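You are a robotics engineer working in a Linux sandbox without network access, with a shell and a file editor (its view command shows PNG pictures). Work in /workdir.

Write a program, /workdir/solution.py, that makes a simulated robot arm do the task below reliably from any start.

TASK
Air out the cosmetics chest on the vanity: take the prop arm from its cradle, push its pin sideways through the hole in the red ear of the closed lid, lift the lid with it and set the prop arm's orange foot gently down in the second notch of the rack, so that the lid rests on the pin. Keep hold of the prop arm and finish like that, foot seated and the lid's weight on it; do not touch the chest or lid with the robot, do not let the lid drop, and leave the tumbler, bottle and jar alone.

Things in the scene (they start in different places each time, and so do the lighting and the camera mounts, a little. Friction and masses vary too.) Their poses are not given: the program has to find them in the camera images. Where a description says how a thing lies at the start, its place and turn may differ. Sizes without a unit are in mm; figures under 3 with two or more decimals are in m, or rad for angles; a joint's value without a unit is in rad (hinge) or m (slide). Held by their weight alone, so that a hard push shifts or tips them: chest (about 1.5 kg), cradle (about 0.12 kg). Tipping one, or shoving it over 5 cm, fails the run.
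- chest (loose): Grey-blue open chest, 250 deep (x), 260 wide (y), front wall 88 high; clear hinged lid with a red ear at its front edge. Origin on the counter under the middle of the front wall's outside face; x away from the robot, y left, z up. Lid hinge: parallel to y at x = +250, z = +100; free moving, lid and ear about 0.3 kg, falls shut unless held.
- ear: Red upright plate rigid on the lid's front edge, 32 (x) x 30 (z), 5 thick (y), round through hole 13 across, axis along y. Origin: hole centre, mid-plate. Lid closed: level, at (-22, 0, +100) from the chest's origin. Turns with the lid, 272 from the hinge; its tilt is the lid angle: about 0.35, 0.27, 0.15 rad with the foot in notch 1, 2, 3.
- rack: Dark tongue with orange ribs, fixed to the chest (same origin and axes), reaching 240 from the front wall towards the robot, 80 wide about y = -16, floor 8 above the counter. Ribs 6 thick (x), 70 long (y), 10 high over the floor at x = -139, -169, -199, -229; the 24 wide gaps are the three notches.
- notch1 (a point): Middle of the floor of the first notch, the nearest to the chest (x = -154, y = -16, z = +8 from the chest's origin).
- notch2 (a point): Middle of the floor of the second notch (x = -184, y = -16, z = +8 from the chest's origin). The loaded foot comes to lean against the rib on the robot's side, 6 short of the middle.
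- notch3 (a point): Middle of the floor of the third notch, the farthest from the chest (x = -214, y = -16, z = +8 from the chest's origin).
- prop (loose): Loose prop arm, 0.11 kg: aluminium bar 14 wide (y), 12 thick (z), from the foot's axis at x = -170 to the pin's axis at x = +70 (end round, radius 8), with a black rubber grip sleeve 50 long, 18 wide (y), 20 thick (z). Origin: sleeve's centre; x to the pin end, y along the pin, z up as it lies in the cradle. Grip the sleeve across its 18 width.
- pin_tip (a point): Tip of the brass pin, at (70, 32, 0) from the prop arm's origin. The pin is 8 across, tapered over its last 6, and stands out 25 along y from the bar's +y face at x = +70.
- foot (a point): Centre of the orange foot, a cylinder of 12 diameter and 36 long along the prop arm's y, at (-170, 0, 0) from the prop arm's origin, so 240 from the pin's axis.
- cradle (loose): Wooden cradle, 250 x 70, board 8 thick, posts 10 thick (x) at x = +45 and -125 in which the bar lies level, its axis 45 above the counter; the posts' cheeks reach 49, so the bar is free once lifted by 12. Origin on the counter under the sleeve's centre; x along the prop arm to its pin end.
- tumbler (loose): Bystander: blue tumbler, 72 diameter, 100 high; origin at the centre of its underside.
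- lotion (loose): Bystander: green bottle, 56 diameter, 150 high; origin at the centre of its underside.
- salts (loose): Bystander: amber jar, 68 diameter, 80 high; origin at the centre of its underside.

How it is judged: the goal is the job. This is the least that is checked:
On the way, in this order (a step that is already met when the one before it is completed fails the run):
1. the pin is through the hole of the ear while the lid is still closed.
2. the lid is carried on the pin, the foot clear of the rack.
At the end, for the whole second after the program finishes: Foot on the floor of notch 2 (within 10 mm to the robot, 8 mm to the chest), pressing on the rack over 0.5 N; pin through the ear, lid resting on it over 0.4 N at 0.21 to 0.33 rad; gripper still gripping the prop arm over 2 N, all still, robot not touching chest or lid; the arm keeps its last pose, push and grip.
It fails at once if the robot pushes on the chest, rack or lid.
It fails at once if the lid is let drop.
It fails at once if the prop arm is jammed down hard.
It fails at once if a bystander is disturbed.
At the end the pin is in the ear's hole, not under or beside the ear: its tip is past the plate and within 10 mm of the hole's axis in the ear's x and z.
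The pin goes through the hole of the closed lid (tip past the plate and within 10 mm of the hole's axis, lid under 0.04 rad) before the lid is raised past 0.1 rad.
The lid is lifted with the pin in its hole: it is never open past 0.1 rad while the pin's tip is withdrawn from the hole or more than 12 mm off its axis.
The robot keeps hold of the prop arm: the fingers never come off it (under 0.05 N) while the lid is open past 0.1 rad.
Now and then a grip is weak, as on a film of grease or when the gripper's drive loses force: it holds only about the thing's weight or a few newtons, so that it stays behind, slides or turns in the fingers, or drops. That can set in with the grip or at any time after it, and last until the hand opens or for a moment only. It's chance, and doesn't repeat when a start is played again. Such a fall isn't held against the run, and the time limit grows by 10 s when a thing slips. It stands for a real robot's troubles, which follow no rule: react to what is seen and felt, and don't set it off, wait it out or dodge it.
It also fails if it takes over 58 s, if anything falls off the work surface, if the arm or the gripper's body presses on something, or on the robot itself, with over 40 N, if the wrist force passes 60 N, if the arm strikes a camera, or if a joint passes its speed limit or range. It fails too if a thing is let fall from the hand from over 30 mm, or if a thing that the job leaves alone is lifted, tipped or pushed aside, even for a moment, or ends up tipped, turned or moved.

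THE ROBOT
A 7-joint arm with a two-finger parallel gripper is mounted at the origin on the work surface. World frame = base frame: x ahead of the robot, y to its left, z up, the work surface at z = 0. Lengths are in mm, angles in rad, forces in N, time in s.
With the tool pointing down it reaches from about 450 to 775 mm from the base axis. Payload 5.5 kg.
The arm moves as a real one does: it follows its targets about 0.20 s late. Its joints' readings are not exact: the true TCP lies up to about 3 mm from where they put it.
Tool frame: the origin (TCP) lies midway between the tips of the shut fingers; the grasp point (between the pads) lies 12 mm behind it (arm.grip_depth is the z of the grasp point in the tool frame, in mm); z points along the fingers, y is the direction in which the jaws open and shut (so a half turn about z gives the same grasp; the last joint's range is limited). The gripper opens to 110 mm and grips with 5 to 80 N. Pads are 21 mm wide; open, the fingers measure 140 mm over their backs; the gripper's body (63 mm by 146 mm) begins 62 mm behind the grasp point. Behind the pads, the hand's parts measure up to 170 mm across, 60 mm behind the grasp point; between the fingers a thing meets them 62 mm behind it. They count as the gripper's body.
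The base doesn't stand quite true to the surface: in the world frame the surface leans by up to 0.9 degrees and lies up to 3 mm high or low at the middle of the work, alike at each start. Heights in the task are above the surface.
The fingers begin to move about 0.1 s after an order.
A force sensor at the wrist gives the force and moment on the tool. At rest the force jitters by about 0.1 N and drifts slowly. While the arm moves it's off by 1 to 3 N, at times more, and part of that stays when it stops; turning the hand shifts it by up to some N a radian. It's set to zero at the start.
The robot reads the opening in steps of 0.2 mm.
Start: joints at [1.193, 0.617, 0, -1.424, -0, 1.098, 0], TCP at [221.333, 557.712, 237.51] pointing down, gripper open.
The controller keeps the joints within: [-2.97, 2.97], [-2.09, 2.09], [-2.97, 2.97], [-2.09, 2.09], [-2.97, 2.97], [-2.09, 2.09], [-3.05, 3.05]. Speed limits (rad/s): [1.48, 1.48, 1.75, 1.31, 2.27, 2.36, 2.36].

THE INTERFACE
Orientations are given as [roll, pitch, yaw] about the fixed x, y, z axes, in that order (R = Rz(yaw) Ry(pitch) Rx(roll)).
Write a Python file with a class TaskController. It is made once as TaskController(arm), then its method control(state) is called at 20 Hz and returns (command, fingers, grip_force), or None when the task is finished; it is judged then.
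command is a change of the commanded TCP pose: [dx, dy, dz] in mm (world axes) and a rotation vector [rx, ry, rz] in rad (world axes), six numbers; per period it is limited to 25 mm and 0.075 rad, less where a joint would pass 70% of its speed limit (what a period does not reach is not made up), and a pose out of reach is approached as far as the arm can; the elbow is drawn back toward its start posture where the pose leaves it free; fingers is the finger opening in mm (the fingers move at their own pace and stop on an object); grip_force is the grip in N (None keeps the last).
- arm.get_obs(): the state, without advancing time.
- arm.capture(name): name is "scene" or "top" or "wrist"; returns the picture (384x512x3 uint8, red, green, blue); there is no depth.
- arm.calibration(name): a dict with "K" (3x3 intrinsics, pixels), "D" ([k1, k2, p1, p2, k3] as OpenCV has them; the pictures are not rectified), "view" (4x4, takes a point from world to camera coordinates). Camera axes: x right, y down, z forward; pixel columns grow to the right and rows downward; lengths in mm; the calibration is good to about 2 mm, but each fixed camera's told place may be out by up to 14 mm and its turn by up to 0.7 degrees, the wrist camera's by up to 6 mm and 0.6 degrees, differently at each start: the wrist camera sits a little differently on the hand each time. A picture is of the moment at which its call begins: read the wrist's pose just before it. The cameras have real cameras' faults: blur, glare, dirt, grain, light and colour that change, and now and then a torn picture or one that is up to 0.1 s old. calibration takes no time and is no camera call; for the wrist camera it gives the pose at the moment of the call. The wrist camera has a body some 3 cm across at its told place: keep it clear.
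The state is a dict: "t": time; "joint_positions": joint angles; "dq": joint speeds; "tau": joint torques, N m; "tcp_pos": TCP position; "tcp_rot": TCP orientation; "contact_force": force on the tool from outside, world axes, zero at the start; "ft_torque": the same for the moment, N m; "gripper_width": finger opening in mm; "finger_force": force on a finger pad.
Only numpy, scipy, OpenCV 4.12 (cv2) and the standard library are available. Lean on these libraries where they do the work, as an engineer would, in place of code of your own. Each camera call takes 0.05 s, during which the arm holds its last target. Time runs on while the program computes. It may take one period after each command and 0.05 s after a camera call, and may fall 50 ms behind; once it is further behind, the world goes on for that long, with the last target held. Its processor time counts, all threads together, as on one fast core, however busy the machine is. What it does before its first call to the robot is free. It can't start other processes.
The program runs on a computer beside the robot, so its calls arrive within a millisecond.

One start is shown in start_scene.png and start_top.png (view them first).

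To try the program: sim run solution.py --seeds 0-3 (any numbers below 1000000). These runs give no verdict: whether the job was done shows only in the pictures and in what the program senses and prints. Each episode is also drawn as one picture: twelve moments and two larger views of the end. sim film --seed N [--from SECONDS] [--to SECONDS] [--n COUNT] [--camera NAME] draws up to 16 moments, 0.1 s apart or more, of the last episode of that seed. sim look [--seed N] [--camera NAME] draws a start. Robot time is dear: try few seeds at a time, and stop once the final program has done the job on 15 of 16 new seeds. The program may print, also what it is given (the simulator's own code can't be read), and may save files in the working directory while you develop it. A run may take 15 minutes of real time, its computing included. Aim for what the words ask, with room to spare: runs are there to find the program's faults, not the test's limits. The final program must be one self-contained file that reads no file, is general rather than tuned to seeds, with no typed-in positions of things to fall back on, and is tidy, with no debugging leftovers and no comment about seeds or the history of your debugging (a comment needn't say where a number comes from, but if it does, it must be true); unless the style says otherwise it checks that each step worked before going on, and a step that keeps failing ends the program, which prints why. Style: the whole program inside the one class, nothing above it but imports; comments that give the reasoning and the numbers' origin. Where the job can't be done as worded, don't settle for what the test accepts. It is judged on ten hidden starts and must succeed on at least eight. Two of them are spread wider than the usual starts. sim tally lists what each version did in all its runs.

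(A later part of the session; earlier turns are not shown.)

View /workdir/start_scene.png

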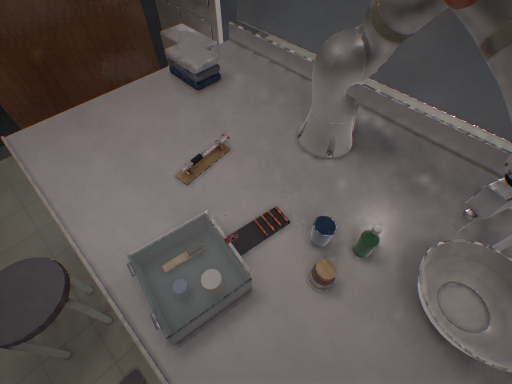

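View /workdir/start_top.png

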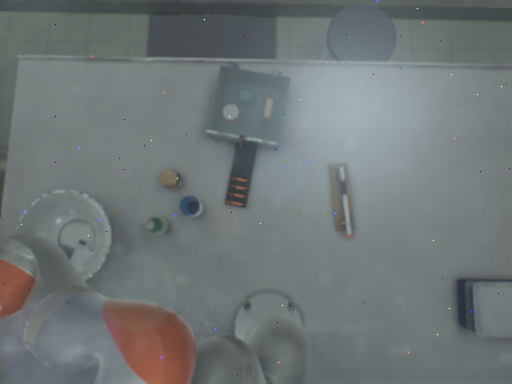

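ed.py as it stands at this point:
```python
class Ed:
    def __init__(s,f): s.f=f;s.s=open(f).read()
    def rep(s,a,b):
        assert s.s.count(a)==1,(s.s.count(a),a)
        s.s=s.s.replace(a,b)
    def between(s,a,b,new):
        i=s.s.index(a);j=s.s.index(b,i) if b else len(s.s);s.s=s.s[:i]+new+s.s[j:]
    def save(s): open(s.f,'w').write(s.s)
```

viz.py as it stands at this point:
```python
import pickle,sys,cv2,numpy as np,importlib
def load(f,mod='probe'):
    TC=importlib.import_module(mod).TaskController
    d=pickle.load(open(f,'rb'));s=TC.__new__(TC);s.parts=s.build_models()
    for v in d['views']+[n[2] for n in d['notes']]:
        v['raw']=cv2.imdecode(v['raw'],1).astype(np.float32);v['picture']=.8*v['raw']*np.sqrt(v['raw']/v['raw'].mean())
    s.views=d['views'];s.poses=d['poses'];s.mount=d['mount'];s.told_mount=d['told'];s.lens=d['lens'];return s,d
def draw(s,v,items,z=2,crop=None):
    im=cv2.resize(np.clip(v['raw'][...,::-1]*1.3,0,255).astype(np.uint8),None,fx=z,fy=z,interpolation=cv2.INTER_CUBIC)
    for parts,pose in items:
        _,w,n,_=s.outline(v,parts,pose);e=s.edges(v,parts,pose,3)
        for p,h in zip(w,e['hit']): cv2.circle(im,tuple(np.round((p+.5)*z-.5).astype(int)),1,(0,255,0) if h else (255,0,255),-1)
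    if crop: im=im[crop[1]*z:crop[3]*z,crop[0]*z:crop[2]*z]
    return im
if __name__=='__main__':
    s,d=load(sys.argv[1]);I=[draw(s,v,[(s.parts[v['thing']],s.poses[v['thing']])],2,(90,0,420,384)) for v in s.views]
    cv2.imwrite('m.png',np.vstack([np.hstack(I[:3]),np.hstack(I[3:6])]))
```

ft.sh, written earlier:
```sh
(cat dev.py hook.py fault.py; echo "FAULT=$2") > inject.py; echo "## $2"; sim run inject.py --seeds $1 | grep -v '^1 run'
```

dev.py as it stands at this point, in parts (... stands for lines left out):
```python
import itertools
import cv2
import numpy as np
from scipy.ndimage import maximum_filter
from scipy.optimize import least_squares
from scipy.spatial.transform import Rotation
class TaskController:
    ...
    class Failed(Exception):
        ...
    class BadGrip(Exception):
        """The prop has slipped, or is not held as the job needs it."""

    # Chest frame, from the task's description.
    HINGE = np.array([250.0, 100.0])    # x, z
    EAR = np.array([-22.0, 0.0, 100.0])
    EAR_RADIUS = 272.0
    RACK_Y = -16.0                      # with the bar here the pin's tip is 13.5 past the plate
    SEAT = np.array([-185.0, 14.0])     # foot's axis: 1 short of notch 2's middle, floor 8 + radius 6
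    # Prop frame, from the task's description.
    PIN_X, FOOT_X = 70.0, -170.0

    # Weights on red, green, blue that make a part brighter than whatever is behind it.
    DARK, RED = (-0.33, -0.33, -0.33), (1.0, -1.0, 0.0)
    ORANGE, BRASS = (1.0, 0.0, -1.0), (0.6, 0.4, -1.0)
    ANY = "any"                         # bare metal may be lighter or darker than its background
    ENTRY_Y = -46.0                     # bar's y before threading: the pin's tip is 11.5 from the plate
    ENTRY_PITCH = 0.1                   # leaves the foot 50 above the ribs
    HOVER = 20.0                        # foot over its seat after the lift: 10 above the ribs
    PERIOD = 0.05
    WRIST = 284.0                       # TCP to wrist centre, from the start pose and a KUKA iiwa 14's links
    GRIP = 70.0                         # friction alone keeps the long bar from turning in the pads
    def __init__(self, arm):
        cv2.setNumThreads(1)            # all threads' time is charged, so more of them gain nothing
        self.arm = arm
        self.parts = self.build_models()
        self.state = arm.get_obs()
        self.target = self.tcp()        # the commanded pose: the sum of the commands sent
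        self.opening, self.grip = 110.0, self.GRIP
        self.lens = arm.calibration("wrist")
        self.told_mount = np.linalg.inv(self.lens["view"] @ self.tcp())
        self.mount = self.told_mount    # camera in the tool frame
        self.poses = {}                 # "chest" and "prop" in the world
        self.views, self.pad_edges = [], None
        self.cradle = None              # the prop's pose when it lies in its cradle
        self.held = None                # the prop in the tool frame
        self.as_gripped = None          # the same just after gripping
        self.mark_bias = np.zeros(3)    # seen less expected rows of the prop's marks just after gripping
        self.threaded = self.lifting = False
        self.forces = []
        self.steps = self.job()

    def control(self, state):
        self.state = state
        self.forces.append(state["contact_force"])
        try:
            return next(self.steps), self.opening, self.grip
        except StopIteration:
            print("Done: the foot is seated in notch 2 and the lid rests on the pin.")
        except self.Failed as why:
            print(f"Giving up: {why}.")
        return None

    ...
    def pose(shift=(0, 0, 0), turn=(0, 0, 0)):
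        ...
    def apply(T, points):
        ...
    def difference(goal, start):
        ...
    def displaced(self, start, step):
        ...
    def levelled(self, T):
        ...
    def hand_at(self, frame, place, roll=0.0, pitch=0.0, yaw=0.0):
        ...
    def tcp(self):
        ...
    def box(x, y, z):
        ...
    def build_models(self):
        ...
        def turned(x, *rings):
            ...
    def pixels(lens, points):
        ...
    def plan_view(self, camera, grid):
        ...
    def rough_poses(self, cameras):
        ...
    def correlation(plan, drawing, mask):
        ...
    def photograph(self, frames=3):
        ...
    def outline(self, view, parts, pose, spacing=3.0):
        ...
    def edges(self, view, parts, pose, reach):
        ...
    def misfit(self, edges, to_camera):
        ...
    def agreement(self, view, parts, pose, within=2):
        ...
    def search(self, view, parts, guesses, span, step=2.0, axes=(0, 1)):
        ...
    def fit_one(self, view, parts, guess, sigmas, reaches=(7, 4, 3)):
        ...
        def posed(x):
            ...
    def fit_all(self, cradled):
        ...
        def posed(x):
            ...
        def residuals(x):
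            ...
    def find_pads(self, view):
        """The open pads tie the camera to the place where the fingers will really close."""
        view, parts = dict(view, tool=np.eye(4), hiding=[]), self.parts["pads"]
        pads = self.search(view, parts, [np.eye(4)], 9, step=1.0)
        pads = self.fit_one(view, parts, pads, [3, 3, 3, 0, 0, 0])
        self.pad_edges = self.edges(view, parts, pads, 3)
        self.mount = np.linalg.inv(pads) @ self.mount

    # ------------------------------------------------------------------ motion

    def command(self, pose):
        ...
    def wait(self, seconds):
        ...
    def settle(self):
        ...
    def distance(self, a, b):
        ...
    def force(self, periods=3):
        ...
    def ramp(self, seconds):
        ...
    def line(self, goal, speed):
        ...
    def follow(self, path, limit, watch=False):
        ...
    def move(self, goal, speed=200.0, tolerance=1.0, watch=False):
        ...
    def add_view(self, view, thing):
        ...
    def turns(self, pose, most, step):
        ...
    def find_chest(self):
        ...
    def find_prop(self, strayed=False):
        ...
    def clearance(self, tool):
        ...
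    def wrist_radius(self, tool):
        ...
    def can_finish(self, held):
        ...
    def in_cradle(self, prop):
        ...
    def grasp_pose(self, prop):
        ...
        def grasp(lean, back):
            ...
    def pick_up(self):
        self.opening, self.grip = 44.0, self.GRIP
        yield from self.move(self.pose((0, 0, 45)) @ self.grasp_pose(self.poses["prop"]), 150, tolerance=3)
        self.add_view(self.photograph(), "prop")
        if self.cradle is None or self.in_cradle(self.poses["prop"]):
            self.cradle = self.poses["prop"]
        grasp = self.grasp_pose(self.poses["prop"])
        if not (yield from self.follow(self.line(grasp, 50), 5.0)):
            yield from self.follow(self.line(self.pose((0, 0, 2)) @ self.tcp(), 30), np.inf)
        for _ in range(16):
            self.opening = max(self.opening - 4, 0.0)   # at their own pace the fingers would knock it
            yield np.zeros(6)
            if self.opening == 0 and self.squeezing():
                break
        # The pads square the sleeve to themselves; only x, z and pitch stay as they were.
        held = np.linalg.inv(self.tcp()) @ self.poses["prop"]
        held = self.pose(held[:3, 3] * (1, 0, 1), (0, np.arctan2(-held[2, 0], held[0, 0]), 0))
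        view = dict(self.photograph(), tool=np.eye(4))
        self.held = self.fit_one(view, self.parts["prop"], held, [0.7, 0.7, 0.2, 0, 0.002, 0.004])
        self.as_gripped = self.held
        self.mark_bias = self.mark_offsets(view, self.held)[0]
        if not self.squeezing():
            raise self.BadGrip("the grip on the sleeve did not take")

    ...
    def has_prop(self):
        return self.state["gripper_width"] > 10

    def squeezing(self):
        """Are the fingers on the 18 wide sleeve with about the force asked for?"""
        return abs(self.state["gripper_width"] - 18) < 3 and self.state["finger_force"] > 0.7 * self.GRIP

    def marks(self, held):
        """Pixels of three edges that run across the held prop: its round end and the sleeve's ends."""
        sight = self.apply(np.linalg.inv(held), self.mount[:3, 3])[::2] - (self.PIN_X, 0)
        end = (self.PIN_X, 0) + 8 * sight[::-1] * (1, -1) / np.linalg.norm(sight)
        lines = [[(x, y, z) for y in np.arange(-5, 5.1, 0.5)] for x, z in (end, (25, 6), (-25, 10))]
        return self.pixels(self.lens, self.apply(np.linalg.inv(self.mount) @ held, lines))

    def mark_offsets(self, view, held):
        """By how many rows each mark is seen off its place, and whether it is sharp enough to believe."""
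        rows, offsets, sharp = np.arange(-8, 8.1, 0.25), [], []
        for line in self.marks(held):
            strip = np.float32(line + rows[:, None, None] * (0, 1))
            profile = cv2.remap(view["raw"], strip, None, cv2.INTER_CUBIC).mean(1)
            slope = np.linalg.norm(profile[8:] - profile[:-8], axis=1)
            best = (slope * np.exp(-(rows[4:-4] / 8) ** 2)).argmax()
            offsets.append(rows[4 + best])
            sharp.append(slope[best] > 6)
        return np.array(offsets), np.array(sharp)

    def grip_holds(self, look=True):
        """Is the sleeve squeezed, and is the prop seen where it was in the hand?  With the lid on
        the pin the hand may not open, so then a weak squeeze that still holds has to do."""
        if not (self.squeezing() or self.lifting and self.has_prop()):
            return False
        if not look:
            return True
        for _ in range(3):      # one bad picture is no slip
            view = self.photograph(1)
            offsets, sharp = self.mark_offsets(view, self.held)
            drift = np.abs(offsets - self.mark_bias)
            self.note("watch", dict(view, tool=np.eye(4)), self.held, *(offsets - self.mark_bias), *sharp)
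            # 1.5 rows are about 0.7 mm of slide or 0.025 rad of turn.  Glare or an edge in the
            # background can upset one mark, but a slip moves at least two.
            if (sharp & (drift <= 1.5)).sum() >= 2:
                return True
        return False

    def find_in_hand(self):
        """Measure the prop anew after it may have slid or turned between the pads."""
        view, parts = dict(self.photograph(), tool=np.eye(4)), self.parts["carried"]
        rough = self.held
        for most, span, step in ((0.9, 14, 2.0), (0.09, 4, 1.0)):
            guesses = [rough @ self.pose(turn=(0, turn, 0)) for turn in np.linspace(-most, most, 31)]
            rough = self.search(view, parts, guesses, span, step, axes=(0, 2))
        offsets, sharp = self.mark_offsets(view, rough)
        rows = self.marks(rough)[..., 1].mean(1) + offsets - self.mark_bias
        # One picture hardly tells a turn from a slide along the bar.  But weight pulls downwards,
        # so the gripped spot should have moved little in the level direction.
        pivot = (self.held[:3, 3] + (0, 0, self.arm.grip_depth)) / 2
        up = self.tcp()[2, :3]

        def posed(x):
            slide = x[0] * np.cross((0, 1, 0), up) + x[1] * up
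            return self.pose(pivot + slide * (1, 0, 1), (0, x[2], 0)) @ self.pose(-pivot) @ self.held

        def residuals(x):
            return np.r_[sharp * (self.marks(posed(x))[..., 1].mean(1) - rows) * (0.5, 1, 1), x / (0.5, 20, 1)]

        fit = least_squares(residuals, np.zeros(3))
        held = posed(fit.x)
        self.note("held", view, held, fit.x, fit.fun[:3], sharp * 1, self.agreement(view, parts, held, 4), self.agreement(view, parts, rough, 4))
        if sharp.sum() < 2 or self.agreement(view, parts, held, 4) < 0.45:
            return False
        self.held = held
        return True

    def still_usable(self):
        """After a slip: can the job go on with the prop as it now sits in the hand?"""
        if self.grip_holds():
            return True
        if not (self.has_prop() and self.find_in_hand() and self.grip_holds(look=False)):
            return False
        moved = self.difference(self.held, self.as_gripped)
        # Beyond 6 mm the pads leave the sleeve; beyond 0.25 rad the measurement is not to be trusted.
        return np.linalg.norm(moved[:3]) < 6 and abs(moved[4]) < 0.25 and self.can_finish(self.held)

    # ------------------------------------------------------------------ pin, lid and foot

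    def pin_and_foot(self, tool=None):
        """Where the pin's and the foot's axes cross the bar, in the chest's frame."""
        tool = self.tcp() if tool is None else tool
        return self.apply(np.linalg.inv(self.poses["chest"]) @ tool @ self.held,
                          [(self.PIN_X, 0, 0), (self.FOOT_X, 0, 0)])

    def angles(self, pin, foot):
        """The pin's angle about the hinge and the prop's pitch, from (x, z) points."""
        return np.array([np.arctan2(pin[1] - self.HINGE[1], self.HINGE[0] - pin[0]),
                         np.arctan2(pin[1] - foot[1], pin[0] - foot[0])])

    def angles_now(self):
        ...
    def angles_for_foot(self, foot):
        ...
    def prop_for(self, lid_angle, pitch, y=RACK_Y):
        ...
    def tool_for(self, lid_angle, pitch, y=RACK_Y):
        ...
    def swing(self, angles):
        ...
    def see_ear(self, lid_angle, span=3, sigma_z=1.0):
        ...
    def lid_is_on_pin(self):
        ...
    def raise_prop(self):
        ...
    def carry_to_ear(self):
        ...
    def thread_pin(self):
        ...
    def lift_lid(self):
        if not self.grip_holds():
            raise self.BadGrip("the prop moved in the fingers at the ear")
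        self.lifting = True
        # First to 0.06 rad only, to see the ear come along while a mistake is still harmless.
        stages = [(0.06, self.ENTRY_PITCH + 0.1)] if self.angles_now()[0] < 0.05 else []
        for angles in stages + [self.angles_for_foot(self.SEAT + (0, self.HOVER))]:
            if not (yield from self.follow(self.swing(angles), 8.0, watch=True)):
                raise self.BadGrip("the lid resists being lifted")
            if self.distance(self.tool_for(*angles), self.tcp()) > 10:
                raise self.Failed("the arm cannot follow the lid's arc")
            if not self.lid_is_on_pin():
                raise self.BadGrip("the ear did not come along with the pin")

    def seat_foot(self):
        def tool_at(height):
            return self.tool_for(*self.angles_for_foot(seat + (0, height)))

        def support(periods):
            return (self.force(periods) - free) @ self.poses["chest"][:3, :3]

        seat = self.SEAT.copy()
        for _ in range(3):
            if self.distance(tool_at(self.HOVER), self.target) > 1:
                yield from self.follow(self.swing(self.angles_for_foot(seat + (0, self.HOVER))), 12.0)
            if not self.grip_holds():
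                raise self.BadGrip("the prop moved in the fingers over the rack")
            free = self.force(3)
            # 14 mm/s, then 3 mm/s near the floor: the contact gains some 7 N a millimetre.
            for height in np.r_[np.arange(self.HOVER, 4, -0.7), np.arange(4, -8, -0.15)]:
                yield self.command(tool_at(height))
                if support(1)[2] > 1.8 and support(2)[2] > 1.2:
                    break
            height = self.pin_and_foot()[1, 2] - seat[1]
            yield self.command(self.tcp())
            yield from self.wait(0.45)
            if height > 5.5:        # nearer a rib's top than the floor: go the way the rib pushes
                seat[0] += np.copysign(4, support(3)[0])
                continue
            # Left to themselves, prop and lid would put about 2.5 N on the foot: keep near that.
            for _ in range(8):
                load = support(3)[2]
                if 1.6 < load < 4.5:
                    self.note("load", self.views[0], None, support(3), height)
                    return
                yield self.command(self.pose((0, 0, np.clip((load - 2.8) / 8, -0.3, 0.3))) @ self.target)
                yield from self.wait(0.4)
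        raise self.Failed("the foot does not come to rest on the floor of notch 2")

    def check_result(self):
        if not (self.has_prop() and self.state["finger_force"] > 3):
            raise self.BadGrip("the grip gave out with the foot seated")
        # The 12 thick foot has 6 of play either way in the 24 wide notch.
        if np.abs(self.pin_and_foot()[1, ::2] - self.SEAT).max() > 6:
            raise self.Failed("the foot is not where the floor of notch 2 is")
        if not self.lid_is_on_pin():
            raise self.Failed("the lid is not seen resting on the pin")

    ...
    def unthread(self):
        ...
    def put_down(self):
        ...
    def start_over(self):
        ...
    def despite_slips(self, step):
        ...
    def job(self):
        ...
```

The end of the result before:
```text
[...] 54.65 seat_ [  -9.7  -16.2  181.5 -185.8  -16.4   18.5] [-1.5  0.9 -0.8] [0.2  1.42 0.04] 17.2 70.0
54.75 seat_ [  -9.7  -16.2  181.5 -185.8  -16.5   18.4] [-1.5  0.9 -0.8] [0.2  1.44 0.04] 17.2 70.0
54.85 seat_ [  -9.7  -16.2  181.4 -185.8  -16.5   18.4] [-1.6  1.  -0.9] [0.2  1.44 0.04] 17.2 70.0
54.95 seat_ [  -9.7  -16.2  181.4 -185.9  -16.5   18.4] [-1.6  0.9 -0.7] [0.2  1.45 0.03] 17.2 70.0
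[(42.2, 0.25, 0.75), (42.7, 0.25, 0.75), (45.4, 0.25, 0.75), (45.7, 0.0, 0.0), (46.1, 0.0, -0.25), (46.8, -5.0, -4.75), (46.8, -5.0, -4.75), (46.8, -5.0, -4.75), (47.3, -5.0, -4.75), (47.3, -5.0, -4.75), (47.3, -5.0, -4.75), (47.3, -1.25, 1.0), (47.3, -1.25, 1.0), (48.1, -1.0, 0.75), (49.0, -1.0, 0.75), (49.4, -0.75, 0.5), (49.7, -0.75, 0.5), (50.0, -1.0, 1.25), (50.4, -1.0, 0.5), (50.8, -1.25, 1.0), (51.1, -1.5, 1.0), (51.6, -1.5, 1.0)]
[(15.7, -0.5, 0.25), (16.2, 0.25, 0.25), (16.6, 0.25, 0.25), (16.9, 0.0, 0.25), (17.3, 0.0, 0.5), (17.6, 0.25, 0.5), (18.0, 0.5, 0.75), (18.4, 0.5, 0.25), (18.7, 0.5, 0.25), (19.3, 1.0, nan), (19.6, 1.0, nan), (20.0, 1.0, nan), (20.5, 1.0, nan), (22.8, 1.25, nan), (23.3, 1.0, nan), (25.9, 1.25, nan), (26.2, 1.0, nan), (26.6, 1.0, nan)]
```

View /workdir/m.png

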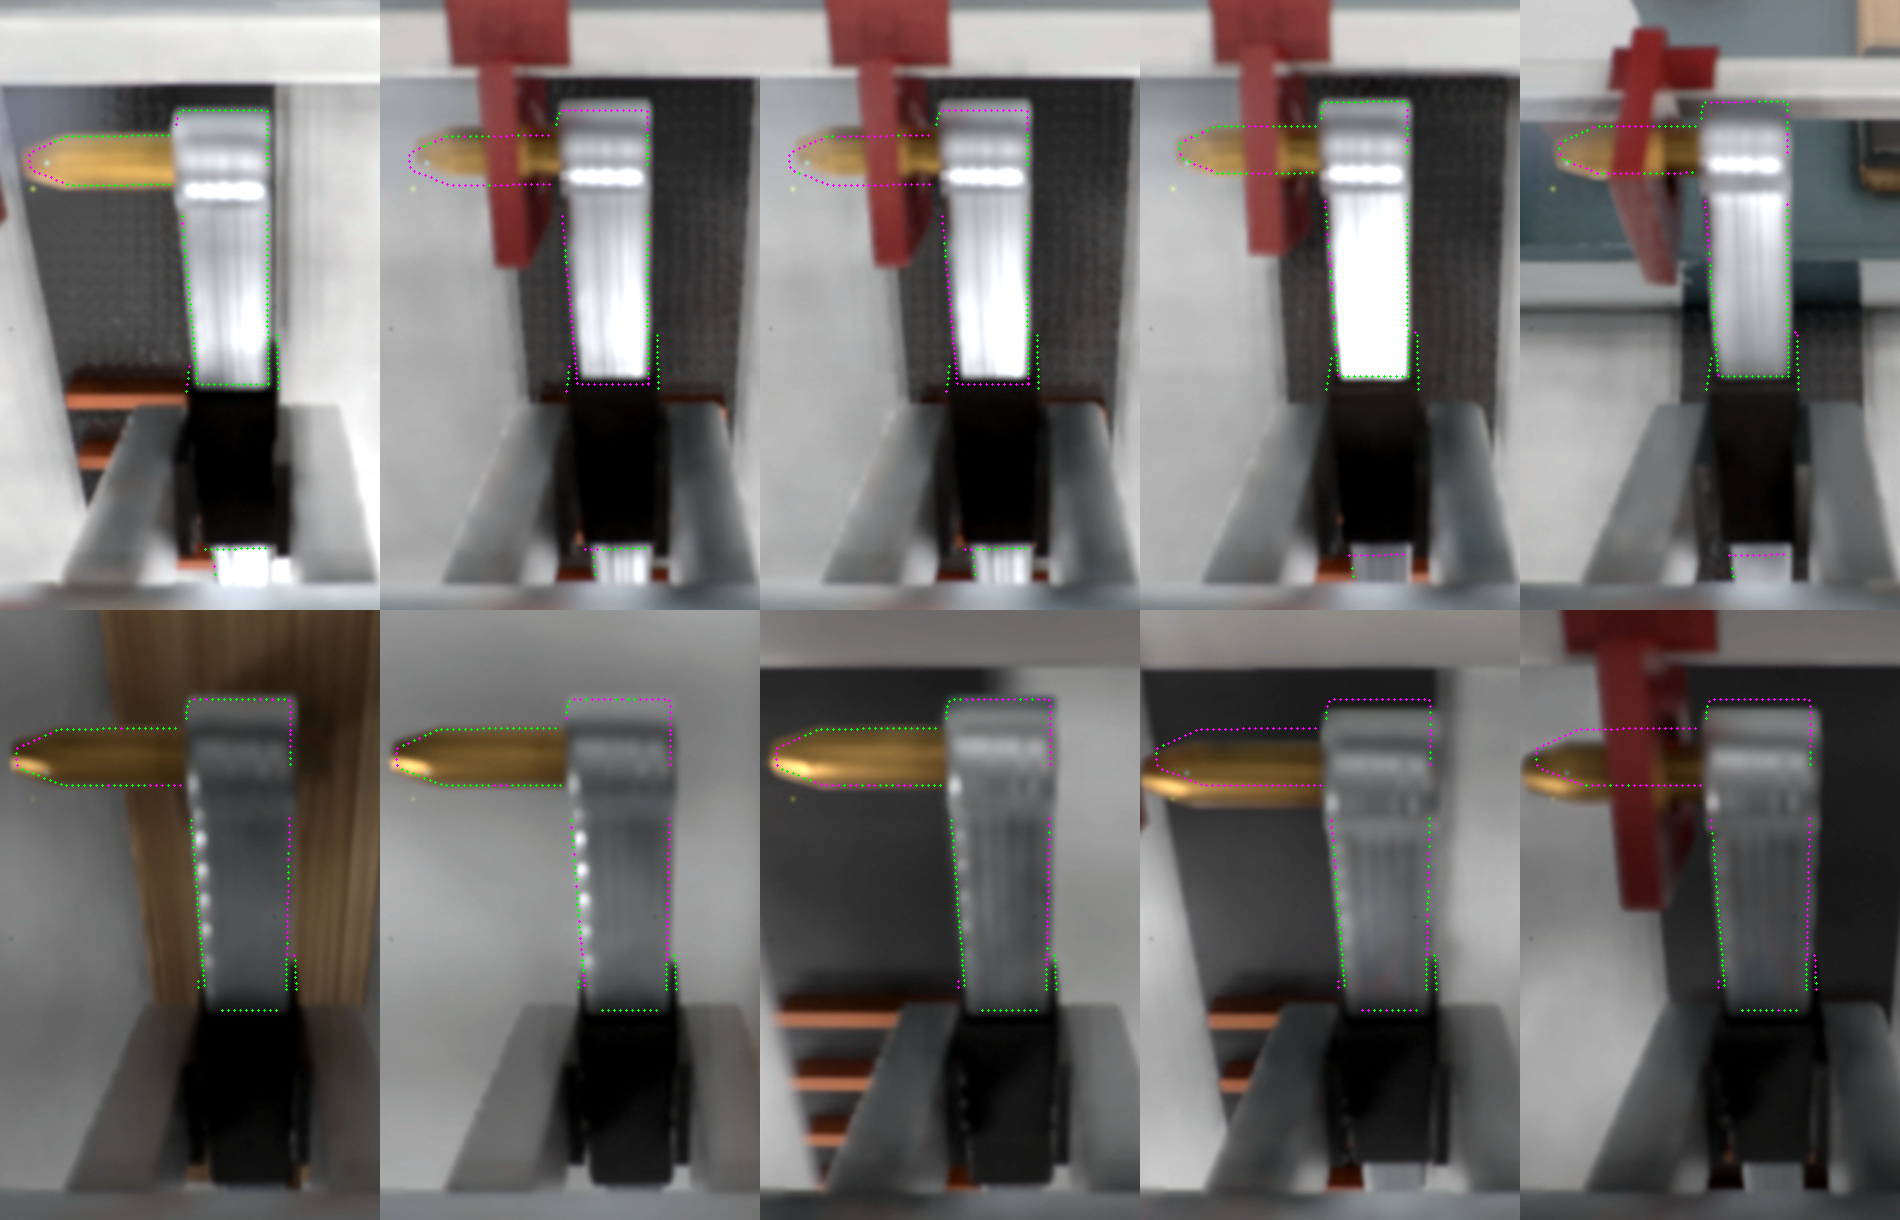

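```bash
cd /workdir; python3 - <<'E'
from ed import Ed
e=Ed('dev.py')
e.rep("self.mark_bias = np.zeros(2)","self.mark_bias = np.zeros(3)")
e.rep('''        self.threaded = self.lifting = False
        self.forces''','''        self.seat = self.SEAT           # where the foot is aimed
        self.threaded = self.lifting = False
        self.forces''')
e.rep("        self.as_gripped = self.held\n","        self.as_gripped, self.seat = self.held, self.SEAT\n")
e.rep("((0, 0), (10, 0), (10, 7), (-10, 0))","((6, 0), (10, 0), (10, 7), (-10, 0))")
e.between("    def marks(","    # ------------------------------------------------------------------ pin, lid",'''    def marks(self, held):
        """Pixels of the edges by which the held prop is watched: the sleeve's front and rear ends,
        and the two sides of the part of the pin that the ear does not hide."""
        sight = self.apply(np.linalg.inv(held), self.mount[:3, 3])[::2] - (self.PIN_X, 0)
        dx, dz = 4 * sight[::-1] * (1, -1) / np.linalg.norm(sight)
        lines = [np.linspace((x, -5, z), (x, 5, z), 20) for x, z in ((25, 6), (-25, 10))]
        lines += [np.linspace((x, 23, z), (x, 26, z), 20)
                  for x, z in ((self.PIN_X + dx, dz), (self.PIN_X - dx, -dz))]
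        return self.pixels(self.lens, self.apply(np.linalg.inv(self.mount) @ held, lines))

    def mark_rows(self, held):
        front, rear, far, near = self.marks(held)[..., 1].mean(1)
        return np.array([front, rear, (far + near) / 2])

    def mark_offsets(self, view, held):
        """By how many rows sleeve front, sleeve rear and pin are seen off their places; NaN if unseen."""
        rows = np.arange(-20, 20.1, 0.25)
        front, rear, *sides = (cv2.remap(view["raw"], np.float32(line + rows[:, None, None] * (0, 1)), None,
                                         cv2.INTER_LINEAR).mean(1) for line in self.marks(held))
        # The sleeve is darker than the bar.  The pin is told by its yellowness, which glints and
        # grey edges behind it hardly change.
        far, near = ((p[:, 1] - p[:, 2]) / (p[:, 1] + p[:, 2] + 10) for p in sides)
        slopes = np.array([gaussian_filter1d(profile, width, order=1) / 0.25 for profile, width in
                           ((-front.mean(1), 6), (rear.mean(1), 6), (100 * (far - near), 10))])
        slopes[:, np.abs(rows) > 13] = 0
        slopes[1, self.mark_rows(held)[1] + rows > self.body_row - 5] = 0
        offsets = np.where(slopes.max(1) > 1, rows[slopes.argmax(1)], np.nan)
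        if self.mark_rows(held)[1] + offsets[1] > self.body_row - 6:    # that is the gripper's own edge
            offsets[1] = np.nan
        return offsets

    def grip_holds(self, look=True):
        """Is the sleeve squeezed, and is the prop seen where it was in the hand?  With the lid on
        the pin the hand may not open, so then a weak squeeze that still holds has to do."""
        if not (self.squeezing() or self.lifting and self.has_prop()):
            return False
        if not look:
            return True
        for _ in range(3):      # one bad picture is no slip
            view = self.photograph(1)
            self.note("watch", dict(view, tool=np.eye(4)), self.held, *(self.mark_offsets(view, self.held) - self.mark_bias))
            front, _, pin = np.abs(self.mark_offsets(view, self.held) - self.mark_bias)
            # A turn of 0.025 rad or a slide of 1 mm shifts the two by some 3.5 rows in all.  Glare
            # and background shift each by up to about 1.5.
            if front + (front if np.isnan(pin) else pin) <= 3.5:
                return True
        return False

    def find_in_hand(self):
        """Measure how the prop has slid and turned between the pads; returns whether it is sure."""
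        view = self.photograph()
        # The prop can move in the tool's x and z, so search in a frame that has those as x and y.
        flat, rough = self.pose(turn=(np.pi / 2, 0, 0)), self.held
        for most, span, step in ((0.9, 12, 2.0), (0.09, 3, 1.0)):
            guesses = [flat @ rough @ self.pose(turn=(0, turn, 0)) for turn in np.linspace(-most, most, 25)]
            rough = flat.T @ self.search(dict(view, tool=flat), self.parts["carried"], guesses, span, step)
        pivot, up = np.array([0, 0, self.arm.grip_depth]), view["tool"][2, :3] * (1, 0, 1)

        def posed(x):
            slide = x[0] * np.cross((0, 1, 0), up) + x[1] * up
            return self.pose(pivot + slide, (0, x[2], 0)) @ self.pose(-pivot) @ self.held

        def residuals(x, rows):
            # One picture hardly tells a turn from a level slide, but weight makes it slide downwards.
            return np.r_[np.nan_to_num(self.mark_rows(posed(x)) - rows) / (0.7, 0.7, 1), x / (0.4, 10, 1)]

        fits = []
        for guess in (self.held, rough):
            rows = self.mark_rows(guess) + self.mark_offsets(view, guess) - self.mark_bias
            fit = least_squares(residuals, np.zeros(3), args=(rows,))
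            fits.append((fit.cost + np.isnan(rows) @ (9, 2, 9), fit.x))     # the rear may well be hidden
        doubt, x = min(fits, key=lambda fit: fit[0])
        self.note("held", dict(view, tool=np.eye(4)), posed(x), x, doubt, self.agreement(dict(view, tool=np.eye(4)), self.parts["carried"], posed(x), 4))
        sure = doubt < 5 and self.agreement(view, self.parts["carried"], view["tool"] @ posed(x), 4) > 0.45
        self.held = posed(x) if sure else rough
        self.seat = self.SEAT_AFTER_SLIP
        return sure

    def still_usable(self):
        """After a slip: can the job go on with the prop as it now sits in the hand?"""
        return (self.has_prop() and self.find_in_hand() and self.grip_holds(look=False)
                and self.can_finish(self.held) and abs(self.difference(self.held, self.as_gripped)[4]) < 0.3)

''')
e.rep('''    # Prop frame, from''','''    # A misjudged turn of the prop puts the foot either low and towards the chest, or high and
    # towards the robot.  Only in the first case does a rib show itself by an early touch, so
    # after a slip the foot is aimed nearer to the chest.
    SEAT_AFTER_SLIP = np.array([-181.0, 14.0])
    # Prop frame, from''')
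e.rep("self.angles_for_foot(self.SEAT + (0, self.HOVER))","self.angles_for_foot(self.seat + (0, self.HOVER))")
e.between("    def seat_foot","        if not self.lid_is_on_pin():\n            raise self.Failed",'''    def lower_foot(self):
        """Lower the foot until it touches; if on the floor, load it.  Returns the load, or None."""
        def support(periods):
            return (self.force(periods) - free) @ self.poses["chest"][:3, :3]

        free = self.force()
        # 14 mm/s, then 3 mm/s near the floor: the contact gains some 7 N a millimetre.
        for height in np.r_[np.arange(self.HOVER, 2.5, -0.7), np.arange(2.5, -9, -0.15)]:
            yield self.command(self.tool_for(*self.angles_for_foot(self.seat + (0, height))))
            if (support(1)[2] > 1.8 and support(2)[2] > 1.2) or abs(support(2)[0]) > 2:
                break
        height = self.pin_and_foot()[1, 2] - self.seat[1]
        yield self.command(self.tcp())
        yield from self.wait(0.45)
        if height > 4:          # the round foot meets a rib's edge no lower than this
            return None
        # Left to themselves, prop and lid would put some 3 N on the foot: keep near that.
        for _ in range(8):
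            along, _, load = support(3)
            if 1.8 < load < 4.5:
                self.note("load", self.views[0], None, support(3), height)
                return load if along > -1.2 else None       # the floor does not push it back
            yield self.command(self.pose((0, 0, np.clip((load - 3) / 8, -0.3, 0.3))) @ self.target)
            yield from self.wait(0.4)
        return None

    def seat_foot(self):
        for _ in range(3):
            hover = self.angles_for_foot(self.seat + (0, self.HOVER))
            if self.distance(self.tool_for(*hover), self.target) > 1:
                yield from self.follow(self.swing(hover), 12.0)
            if not self.grip_holds():
                raise self.BadGrip("the prop moved in the fingers over the rack")
            self.load = yield from self.lower_foot()
            if not self.grip_holds():
                # It slipped on the way down.  That does no harm if the foot is in the notch.
                if not (self.has_prop() and self.find_in_hand() and self.load
                        and (np.abs(self.pin_and_foot()[1, ::2] - self.SEAT) < (7, 4)).all()):
                    raise self.BadGrip("the prop slipped as the foot came down")
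            if self.load:
                return
            self.seat = self.seat - (5, 0)
        raise self.Failed("the foot does not come to rest on the floor of notch 2")

    def check_result(self):
        if not (self.has_prop() and self.state["finger_force"] > 2.5):
            raise self.BadGrip("the grip gave out with the foot seated")
        if abs(self.pin_and_foot()[1, 0] - self.SEAT[0]) > 12:      # half a notch
            raise self.Failed("the foot is not at notch 2")
''')
e.rep('''        self.threaded = self.lifting = False
        self.forces''','''        self.load = None                # force on the seated foot
        self.threaded = self.lifting = False
        self.forces''')
e.rep('''            print("Done: the foot is seated in notch 2 and the lid rests on the pin.")''','''            x, _, z = self.pin_and_foot()[1]
            print(f"Done: the lid rests on the pin, and the foot is in notch 2 "
                  f"(x {x:.1f}, z {z:.1f} mm from the chest's origin) with {self.load:.1f} N on it.")''')
e.rep('''        self.mount = np.linalg.inv(pads) @ self.mount
''','''        self.mount = np.linalg.inv(pads) @ self.mount
        # The gripper's body starts at the one edge below the fingertips that spans the picture.
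        first = int(self.pad_edges["pixels"][:, 1].min()) + 30
        self.body_row = first + np.median(np.abs(np.diff(view["raw"][first:].mean(2), axis=0)), 1).argmax()
''')
e.rep("self.views, self.pad_edges = [], None","self.views, self.pad_edges, self.body_row = [], None, None")
e.save()
E
cat dev.py hook.py > probe.py; cat > t6.py <<'E'
from viz import *
import glob,types,time
np.set_printoptions(precision=2,suppress=True,linewidth=220)
for f in sorted(glob.glob('d/r_*')):
    try: s,d=load(f)
    except Exception: continue
    N=[n for n in d['notes'] if n[0]=='watch']
    if len(N)<5: continue
    m=s.mount;s.mount=s.told_mount;s.find_pads(s.views[0]);s.mount=m
    print(f,s.body_row,s.pixels(s.lens,s.apply(np.linalg.inv(m),(-33,0,-87)))[1].round(),s.mark_rows(N[-1][3]),'nan',np.isnan([s.mark_offsets(n[2],n[3]) for n in N]).mean(0))
    s.arm=types.SimpleNamespace(grip_depth=-12.5)
    if '701_-46' in f: N=[n for n in N if 39<n[1]<47.4][:-2]
    if '700_93' in f: N=[n for n in N if n[1]<27]
    N=[n for n in N if np.allclose(n[3],N[0][3])]
    s.mark_bias=np.nan_to_num(s.mark_offsets(N[0][2],N[0][3]));out=[]
    s.note=lambda k,v,p,*a:out.append(np.r_[a])
    for n in (N[len(N)//2],N[-3],N[-1]):
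        T=[l[2] for l in d['log'] if l[1]['t']>=n[1]][0]
        s.held=N[0][3];s.photograph=lambda:dict(n[2],tool=T);s.find_in_hand()
    print('    ',*out)
E
python3 t6.py
```

```text
d/r_607_170.pkl 328 323.0 [226.01 312.4  108.18] nan [0.   0.42 0.  ]
     [0.  0.  0.  2.  0.9] [-0.   -0.05 -0.    2.    0.86] [-0.   -0.03 -0.    2.    0.84]
d/r_628_63.pkl 330 326.0 [240.24 328.82 114.55] nan [0. 1. 0.]
     [0.   0.38 0.01 2.   0.75] [ 0.   -0.01  0.01  2.    0.74] [-0.    0.14  0.01  2.    0.75]
d/r_633_86.pkl 339 338.0 [248.39 332.77 128.34] nan [0. 0. 0.]
     [ 0.01 -0.   -0.01  0.    0.88] [ 0.02 -0.28  0.01  0.    0.83] [-0.09 -0.64  0.    0.05  0.8 ]
d/r_636_136.pkl 336 333.0 [248.85 331.99 132.81] nan [0. 1. 0.]
     [-0.    0.56  0.    2.    0.93] [ 0.   -0.06 -0.    2.    0.92] [ 0.   -0.15 -0.    2.    0.77]
d/r_642_140.pkl 335 330.0 [244.84 330.85 122.97] nan [0. 1. 0.]
     [-0.    0.14 -0.01  2.    0.95] [-0.    0.41 -0.01  2.    0.79] [ 0.   -0.17 -0.01  2.    0.79]
d/r_647_3.pkl 339 338.0 [193.68 323.71  86.25] nan [0. 0. 0.]
     [0.   0.   0.   0.   0.99] [0.   0.   0.   0.   0.99] [-0.01 -0.    0.    0.    0.95]
d/r_648_4.pkl 340 335.0 [230.35 317.17 110.21] nan [0. 0. 0.]
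     [-0.1  -0.29  0.02  0.05  0.95] [-0.1  -0.29  0.02  0.05  0.95] [ 0.   -0.22  0.01  0.    0.91]
d/r_655_0.pkl 301 292.0 [226.27 314.58 103.25] nan [0. 1. 0.]
     [-0.    0.06 -0.    2.    0.9 ] [-0.    0.59  0.    2.    0.71] [-0.    0.77 -0.    2.    0.77]
d/r_667_-14.pkl 336 332.0 [243.89 330.41 120.31] nan [0. 0. 0.]
     [ 0.01  0.02 -0.    0.    0.81] [ 0.06 -0.03  0.    0.02  0.85] [-0.18 -1.43  0.02  0.17  0.74]
d/r_683_-3.pkl 340 339.0 [235.   317.36 121.69] nan [0.   0.   0.35]
     [-0.11 -3.2  -0.16  0.94  0.82] [-0.09 -3.65 -0.18  0.72  0.78] [-0.08 -3.65 -0.18  0.57  0.75]
d/r_688_-37.pkl 331 328.0 [242.3  329.7  118.27] nan [0. 1. 0.]
     [-0.   -0.05 -0.01  2.    0.97] [-0.    0.25 -0.    2.    0.9 ] [-0.    0.67  0.01  2.    0.94]
d/r_689_-36.pkl 331 326.0 [226.66 313.53 107.26] nan [0.   0.22 0.  ]
     [-0.   -0.12 -0.    2.    0.94] [-0.    0.3  -0.    2.    0.93] [-0.    0.47  0.    2.    0.86]
d/r_692_158.pkl 336 333.0 [244.42 333.01 123.43] nan [0.   0.44 0.  ]
     [-0.04 -0.1  -0.    0.04  0.71] [ 0.   -1.64  0.03  2.01  0.76] [ 0.   -1.51  0.03  2.01  0.76]
d/r_695_118.pkl 342 340.0 [249.64 334.89 129.28] nan [0. 0. 0.]
     [-0.    0.16  0.    0.    0.92] [-0.09 -1.22  0.02  0.06  0.84] [-0.17 -2.06  0.02  0.18  0.86]
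d/r_696_40.pkl 332 330.0 [243.12 329.13 120.58] nan [0. 1. 0.]
     [0.   0.   0.   2.   0.91] [-0.    0.22  0.    2.    0.94] [0.   0.   0.   2.   0.88]
d/r_696_41.pkl 332 328.0 [242.86 329.06 120.34] nan [0. 1. 0.]
     [-0.    0.18 -0.    2.    0.94] [-0.    0.22 -0.    2.    0.84] [ 0.   -1.34 -0.    2.01  0.72]
d/r_699_93.pkl 328 322.0 [239.57 328.41 112.92] nan [0. 1. 0.]
     [-0.    0.08 -0.    2.    0.89] [-0.    0.21  0.    2.    0.84] [ 0.   -0.03  0.01  2.    0.77]
d/r_700_-46.pkl 330 326.0 [246.41 329.49 130.8 ] nan [0. 1. 0.]
     [ 0.   -0.14 -0.    2.    0.96] [0.  0.  0.  2.  0.9] [ 0.   -0.99 -0.    2.    0.82]
d/r_700_93.pkl 328 323.0 [224.33 312.13 102.74] nan [0.   0.3  0.06]
     [-0.    0.36  0.    2.    0.88] [ 0.11 -3.83 -0.12  0.43  0.74] [ 0.16 -4.25 -0.11  0.67  0.76]
d/r_701_-46.pkl 330 325.0 [227.93 317.02 114.54] nan [0.   0.17 0.  ]
     [-0.02 -0.01 -0.    0.02  0.93] [ 0.02 -2.32  0.06  0.03  0.9 ] [ 0.02 -2.32  0.06  0.03  0.93]
```

```bash
cd /workdir; python3 - <<'E'
from ed import Ed
e=Ed('dev.py')
e.between("    SEAT = np.array","    # Prop frame, from",'''    RIB_EDGE = np.array([-172.0, 18.0])     # upper edge of notch 2 on the chest's side
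    # The foot's axis when seated: floor 8 + radius 6 high.  It meets the robot-side rib at x = -190,
    # and from -185 on the sloping bar would lie on RIB_EDGE and hold the foot off the floor.
    SEAT = np.array([-187.5, 14.0])
''')
e.rep("        self.seat = self.SEAT           # where the foot is aimed\n","        self.foot_unsure = False\n")
e.rep("self.as_gripped, self.seat = self.held, self.SEAT","self.as_gripped, self.foot_unsure = self.held, False")
e.rep("self.seat = self.SEAT_AFTER_SLIP","self.foot_unsure = True")
e.rep("stages + [self.angles_for_foot(self.seat","stages + [self.angles_for_foot(self.SEAT")
e.between("    def lower_foot","    def check_result",'''    def support(self, free, periods=3):
        """The force that the rack has taken over since it was free, in the chest's axes."""
        return (self.force(periods) - free) @ self.poses["chest"][:3, :3]

    def touch_down(self, seat, step):
        """Lower the foot towards seat, by step a period, until the rack is felt.  Returns the
        force from before and the foot's height over the seat at the touch."""
        hover = self.angles_for_foot(seat + (0, self.HOVER))
        if self.distance(self.tool_for(*hover), self.target) > 1:
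            yield from self.follow(self.swing(hover), 12.0)
        if not self.grip_holds():
            raise self.BadGrip("the prop moved in the fingers over the rack")
        free = self.force()
        # Only 3 mm/s near the floor, where the contact gains some 7 N a millimetre.
        for height in np.r_[np.arange(self.HOVER, 2.5, -step), np.arange(2.5, -9, -0.15)]:
            yield self.command(self.tool_for(*self.angles_for_foot(seat + (0, height))))
            if np.hypot(*self.support(free, 1)[::2]) > 2 and np.hypot(*self.support(free, 2)[::2]) > 1.4:
                break
        height = self.pin_and_foot()[1, 2] - seat[1]
        yield self.command(self.tcp())
        yield from self.wait(0.45)
        return free, height

    def feel_rib(self):
        """The camera cannot see the foot.  If its place is in doubt, lower it 8 too near the chest,
        so that the bar comes to lie on the rib's edge, and correct the prop's turn by that."""
        yield from self.touch_down(self.SEAT + (8, 0), 0.4)
        x, _, z = self.apply(np.linalg.inv(self.tcp() @ self.held) @ self.poses["chest"],
                             np.insert(self.RIB_EDGE, 1, self.RACK_Y))
        turn = (z + 6) / (self.PIN_X - x)       # the bar's underside is at z = -6
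        self.note("load", self.views[0], None, x, z + 6)
        self.held = self.held @ self.pose((self.PIN_X, 0, 0), (0, turn, 0)) @ self.pose((-self.PIN_X, 0, 0))
        self.mark_bias = np.nan_to_num(self.mark_offsets(self.photograph(), self.held))
        self.foot_unsure = False

    def load_foot(self, free):
        """Left to themselves, prop and lid would put some 3 N on the foot: press about that hard.
        Returns the load, or None if there is none or if it leans back as the rib's edge makes it."""
        for _ in range(8):
            along, _, load = self.support(free)
            if 1.8 < load < 4.5:
                self.note("load", self.views[0], None, self.support(free))
                return load if along > -0.25 * load else None
            yield self.command(self.pose((0, 0, np.clip((load - 3) / 8, -0.3, 0.3))) @ self.target)
            yield from self.wait(0.4)
        return None

    def seat_foot(self):
        for _ in range(3):
            if self.foot_unsure:
                yield from self.feel_rib()
            free, height = yield from self.touch_down(self.SEAT, 0.7)
            # On a rib the round foot would stop at least 4 above the floor.
            self.load = (yield from self.load_foot(free)) if abs(height) < 3 else None
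            if not self.grip_holds():
                # It slipped on the way down.  That does no harm if the foot is in the notch.
                if not (self.has_prop() and self.find_in_hand() and self.load
                        and (np.abs(self.pin_and_foot()[1, ::2] - self.SEAT) < (6, 4)).all()):
                    raise self.BadGrip("the prop slipped as the foot came down")
            if self.load:
                return
            self.foot_unsure = True
        raise self.Failed("the foot does not come to rest on the floor of notch 2")

''')
e.rep("self.SEAT[0]) > 12:      # half a notch","self.SEAT[0]) > 6:")
e.save()
E
cat dev.py hook.py > probe.py; sim run probe.py --seeds 16-18 | grep -v -e '^  printed' -e drawn; bash ft.sh 1 "('lift_lid',2.2,.45,17.99)"; bash ft.sh 14 "('carry_to_ear',1.5,.35,17.99)"
```

```text
seed 16: ran (32.79 s, 1.24 s of it while the program computed)
  peaks (forces smoothed over 0.04 s; joint_speed as a share of its limit): {'wrist_N': 2.67, 'joint_speed': 0.66}
    8.0 find_chest [689.36   0.82  -3.11   0.     0.    -0.06] [0.95, 0.95, 0.95]
    12.3 find_prop [ 569.33 -399.92   38.97    0.      0.      0.51] [0.95, 0.9]
    15.7 pick_up [ -5.83   0.07 -14.71] -0.34 17.472 70.0
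    16.8 raise_prop
    20.3 carry_to_ear
        ear [ 0.45  1.43 -0.  ] 0.98
    23.4 thread_pin
        ear [-0.28 -0.31  0.23] 0.97
        ear [-0.84  0.13  0.38] 1.0
    27.4 lift_lid [ 0.    0.67 -0.02 -1.73 -0.    0.37  0.05]
        load [ 0.97 -0.33  2.73]
    31.3 seat_foot [-187.42  -16.01   12.69]
        ear [-0.72  0.3   0.39] 1.0
    Done: the lid rests on the pin, and the foot is in notch 2 (x -187.4, z 12.7 mm from the chest's origin) with 2.7 N on it.
    d/r_690_2.pkl weak [] watch max [0.25 0.25 1.  ] min [-0.75  0.   -0.75]
seed 17: ran (31.17 s, 1.32 s of it while the program computed)
  peaks (forces smoothed over 0.04 s; joint_speed as a share of its limit): {'wrist_N': 2.91, 'joint_speed': 0.63}
    7.8 find_chest [666.53  41.56  -2.85   0.     0.    -0.05] [0.99, 1.0, 0.96]
    11.3 find_prop [ 476.1  -350.57   39.08    0.      0.      0.07] [0.94, 0.82]
    14.6 pick_up [ -5.62  -0.08 -14.88] -0.34 17.472 70.0
    15.7 raise_prop
    19.2 carry_to_ear
        ear [ 0.47  1.35 -0.  ] 0.99
    22.4 thread_pin
        ear [-0.23 -0.42  0.2 ] 0.96
        ear [-0.92  0.22 -0.04] 0.96
    26.4 lift_lid [ 0.1   0.64 -0.04 -1.8  -0.03  0.34  0.14]
        load [ 1.16 -0.35  2.18]
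    29.7 seat_foot [-187.55  -16.1    13.04]
        ear [-0.96  0.28  0.16] 0.96
    Done: the lid rests on the pin, and the foot is in notch 2 (x -187.5, z 13.0 mm from the chest's origin) with 2.2 N on it.
    d/r_667_42.pkl weak [] watch max [0.25 0.25 1.25] min [-0.5  -0.25 -0.5 ]
seed 18: ran (32.51 s, 1.41 s of it while the program computed)
  peaks (forces smoothed over 0.04 s; joint_speed as a share of its limit): {'wrist_N': 2.77, 'joint_speed': 0.48}
    7.5 find_chest [628.91 109.28  -2.64   0.    -0.    -0.15] [1.0, 0.95, 0.99]
    10.9 find_prop [ 551.58 -274.81   40.23    0.01   -0.     -0.03] [0.94, 0.8]
    14.3 pick_up [ -5.44   0.21 -14.54] -0.34 17.472 70.0
    17.0 raise_prop
    20.3 carry_to_ear
        ear [-0.75  1.98  0.  ] 0.92
    23.5 thread_pin
        ear [ 0.06 -0.91  0.27] 0.81
        ear [-0.76 -0.71  0.04] 0.94
    27.5 lift_lid [ 0.39  0.61 -0.18 -1.88 -0.12  0.33  0.51]
        load [ 0.91 -0.03  2.62]
    31.0 seat_foot [-187.55  -16.04   13.51]
        ear [-0.74 -0.64  0.18] 0.82
    Done: the lid rests on the pin, and the foot is in notch 2 (x -187.5, z 13.5 mm from the chest's origin) with 2.6 N on it.
    d/r_629_110.pkl weak [] watch max [1.25 0.25 1.75] min [-0.25 -0.25 -1.  ]
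3 run
## ('lift_lid',2.2,.45,17.99)
seed 1: ran (38.48 s, 1.53 s of it while the program computed)
  peaks (forces smoothed over 0.04 s; joint_speed as a share of its limit): {'wrist_N': 4.66, 'joint_speed': 0.63}
  printed:
    7.5 find_chest [691.88 156.23  -2.39  -0.     0.     0.17] [0.99, 0.94, 0.94]
    10.9 find_prop [ 554.5  -237.82   40.57    0.     -0.      0.3 ] [0.92, 0.86]
    14.3 pick_up [ -6.07   0.15 -14.67] -0.34 17.472 70.0
    15.4 raise_prop
        held [-0.09 -2.73 -0.08] 0.3 0.9
    16.6 s: the prop slipped in the fingers; it is still usable, going on.
    17.6 raise_prop
    20.6 carry_to_ear
        ear [0.12 1.8  0.  ] 0.98
    23.8 thread_pin
        ear [-0.15 -0.31  0.19] 0.96
        held [-0.37 -1.45  0.06] 1.28 0.76
    27.2 s: the prop slipped in the fingers; it is still usable, going on.
        ear [-0.58  0.32  0.33] 0.96
    28.8 lift_lid [ 0.22  0.7  -0.01 -1.65 -0.01  0.45  0.05]
        held [0.19 1.1  0.02] 0.16 0.75
    29.7 s: the prop moved in the fingers over the rack; it is still usable, going on.
        load -167.33 -2.68
        load [0.5  0.26 3.22]
    37.0 seat_foot [-187.49  -16.11   14.02]
        ear [-0.64  0.31  0.46] 0.98
    Done: the lid rests on the pin, and the foot is in notch 2 (x -187.5, z 14.0 mm from the chest's origin) with 3.2 N on it.
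    d/r_692_158.pkl weak [(16.0, 14.9), (26.1, 5.0), (26.1, 5.0), (26.2, 3.2)] watch max [0.5  1.25 2.5 ] min [-4.25 -0.25 -4.25]
seed 1 drawn, picture: /workdir/pics/film_54_1.png
## ('carry_to_ear',1.5,.35,17.99)
seed 14: ran (54.43 s, 2.27 s of it while the program computed)
  peaks (forces smoothed over 0.04 s; joint_speed as a share of its limit): {'wrist_N': 5.15, 'joint_speed': 0.65}
  printed:
    7.6 find_chest [633.87  86.    -3.09   0.     0.     0.13] [1.0, 0.99, 0.99]
    11.7 find_prop [ 610.39 -204.73   39.79    0.      0.      0.62] [0.95, 0.92]
    15.0 pick_up [ -5.7    0.25 -14.63] -0.34 17.472 70.0
    17.1 raise_prop
    19.3 s: the prop slipped in the fingers; it has to be gripped anew.
    23.1 find_prop [566.58 -60.79   7.56   0.    -0.02   0.02] [0.92, 0.89]
    26.5 pick_up [-6.94 -0.15 -6.37] -0.15 17.316 70.0
    28.8 raise_prop
    28.8 s: there was no room for the grip that the job needs; it has to be gripped anew.
    32.2 put_down
    35.7 find_prop [492.83 -69.31   6.81   0.    -0.03   0.14] [0.91, 0.83]
    39.0 pick_up [-8.33 -0.15 -6.45] -0.34 17.316 70.0
    40.6 raise_prop
    42.1 carry_to_ear
        ear [-0.2  1.3  0. ] 1.0
    45.3 thread_pin
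        ear [ 0.   -0.68  0.19] 0.95
        ear [-0.71 -0.06  0.06] 0.98
    49.3 lift_lid [ 0.09  0.57  0.02 -1.91  0.01  0.3  -0.04]
        load [ 0.31 -0.32  2.14]
    52.9 seat_foot [-187.65  -16.01   13.32]
        ear [-0.23  0.22 -0.06] 1.0
    Done: the lid rests on the pin, and the foot is in notch 2 (x -187.7, z 13.3 mm from the chest's origin) with 2.1 N on it.
    d/r_634_87.pkl weak [(18.7, 5.0), (18.7, 5.0), (18.8, 3.2), (18.8, 0.4)] watch max [0.5  0.25 1.  ] min [-0.5  -0.5  -0.25]
seed 14 drawn, picture: /workdir/pics/film_55_14.png
```

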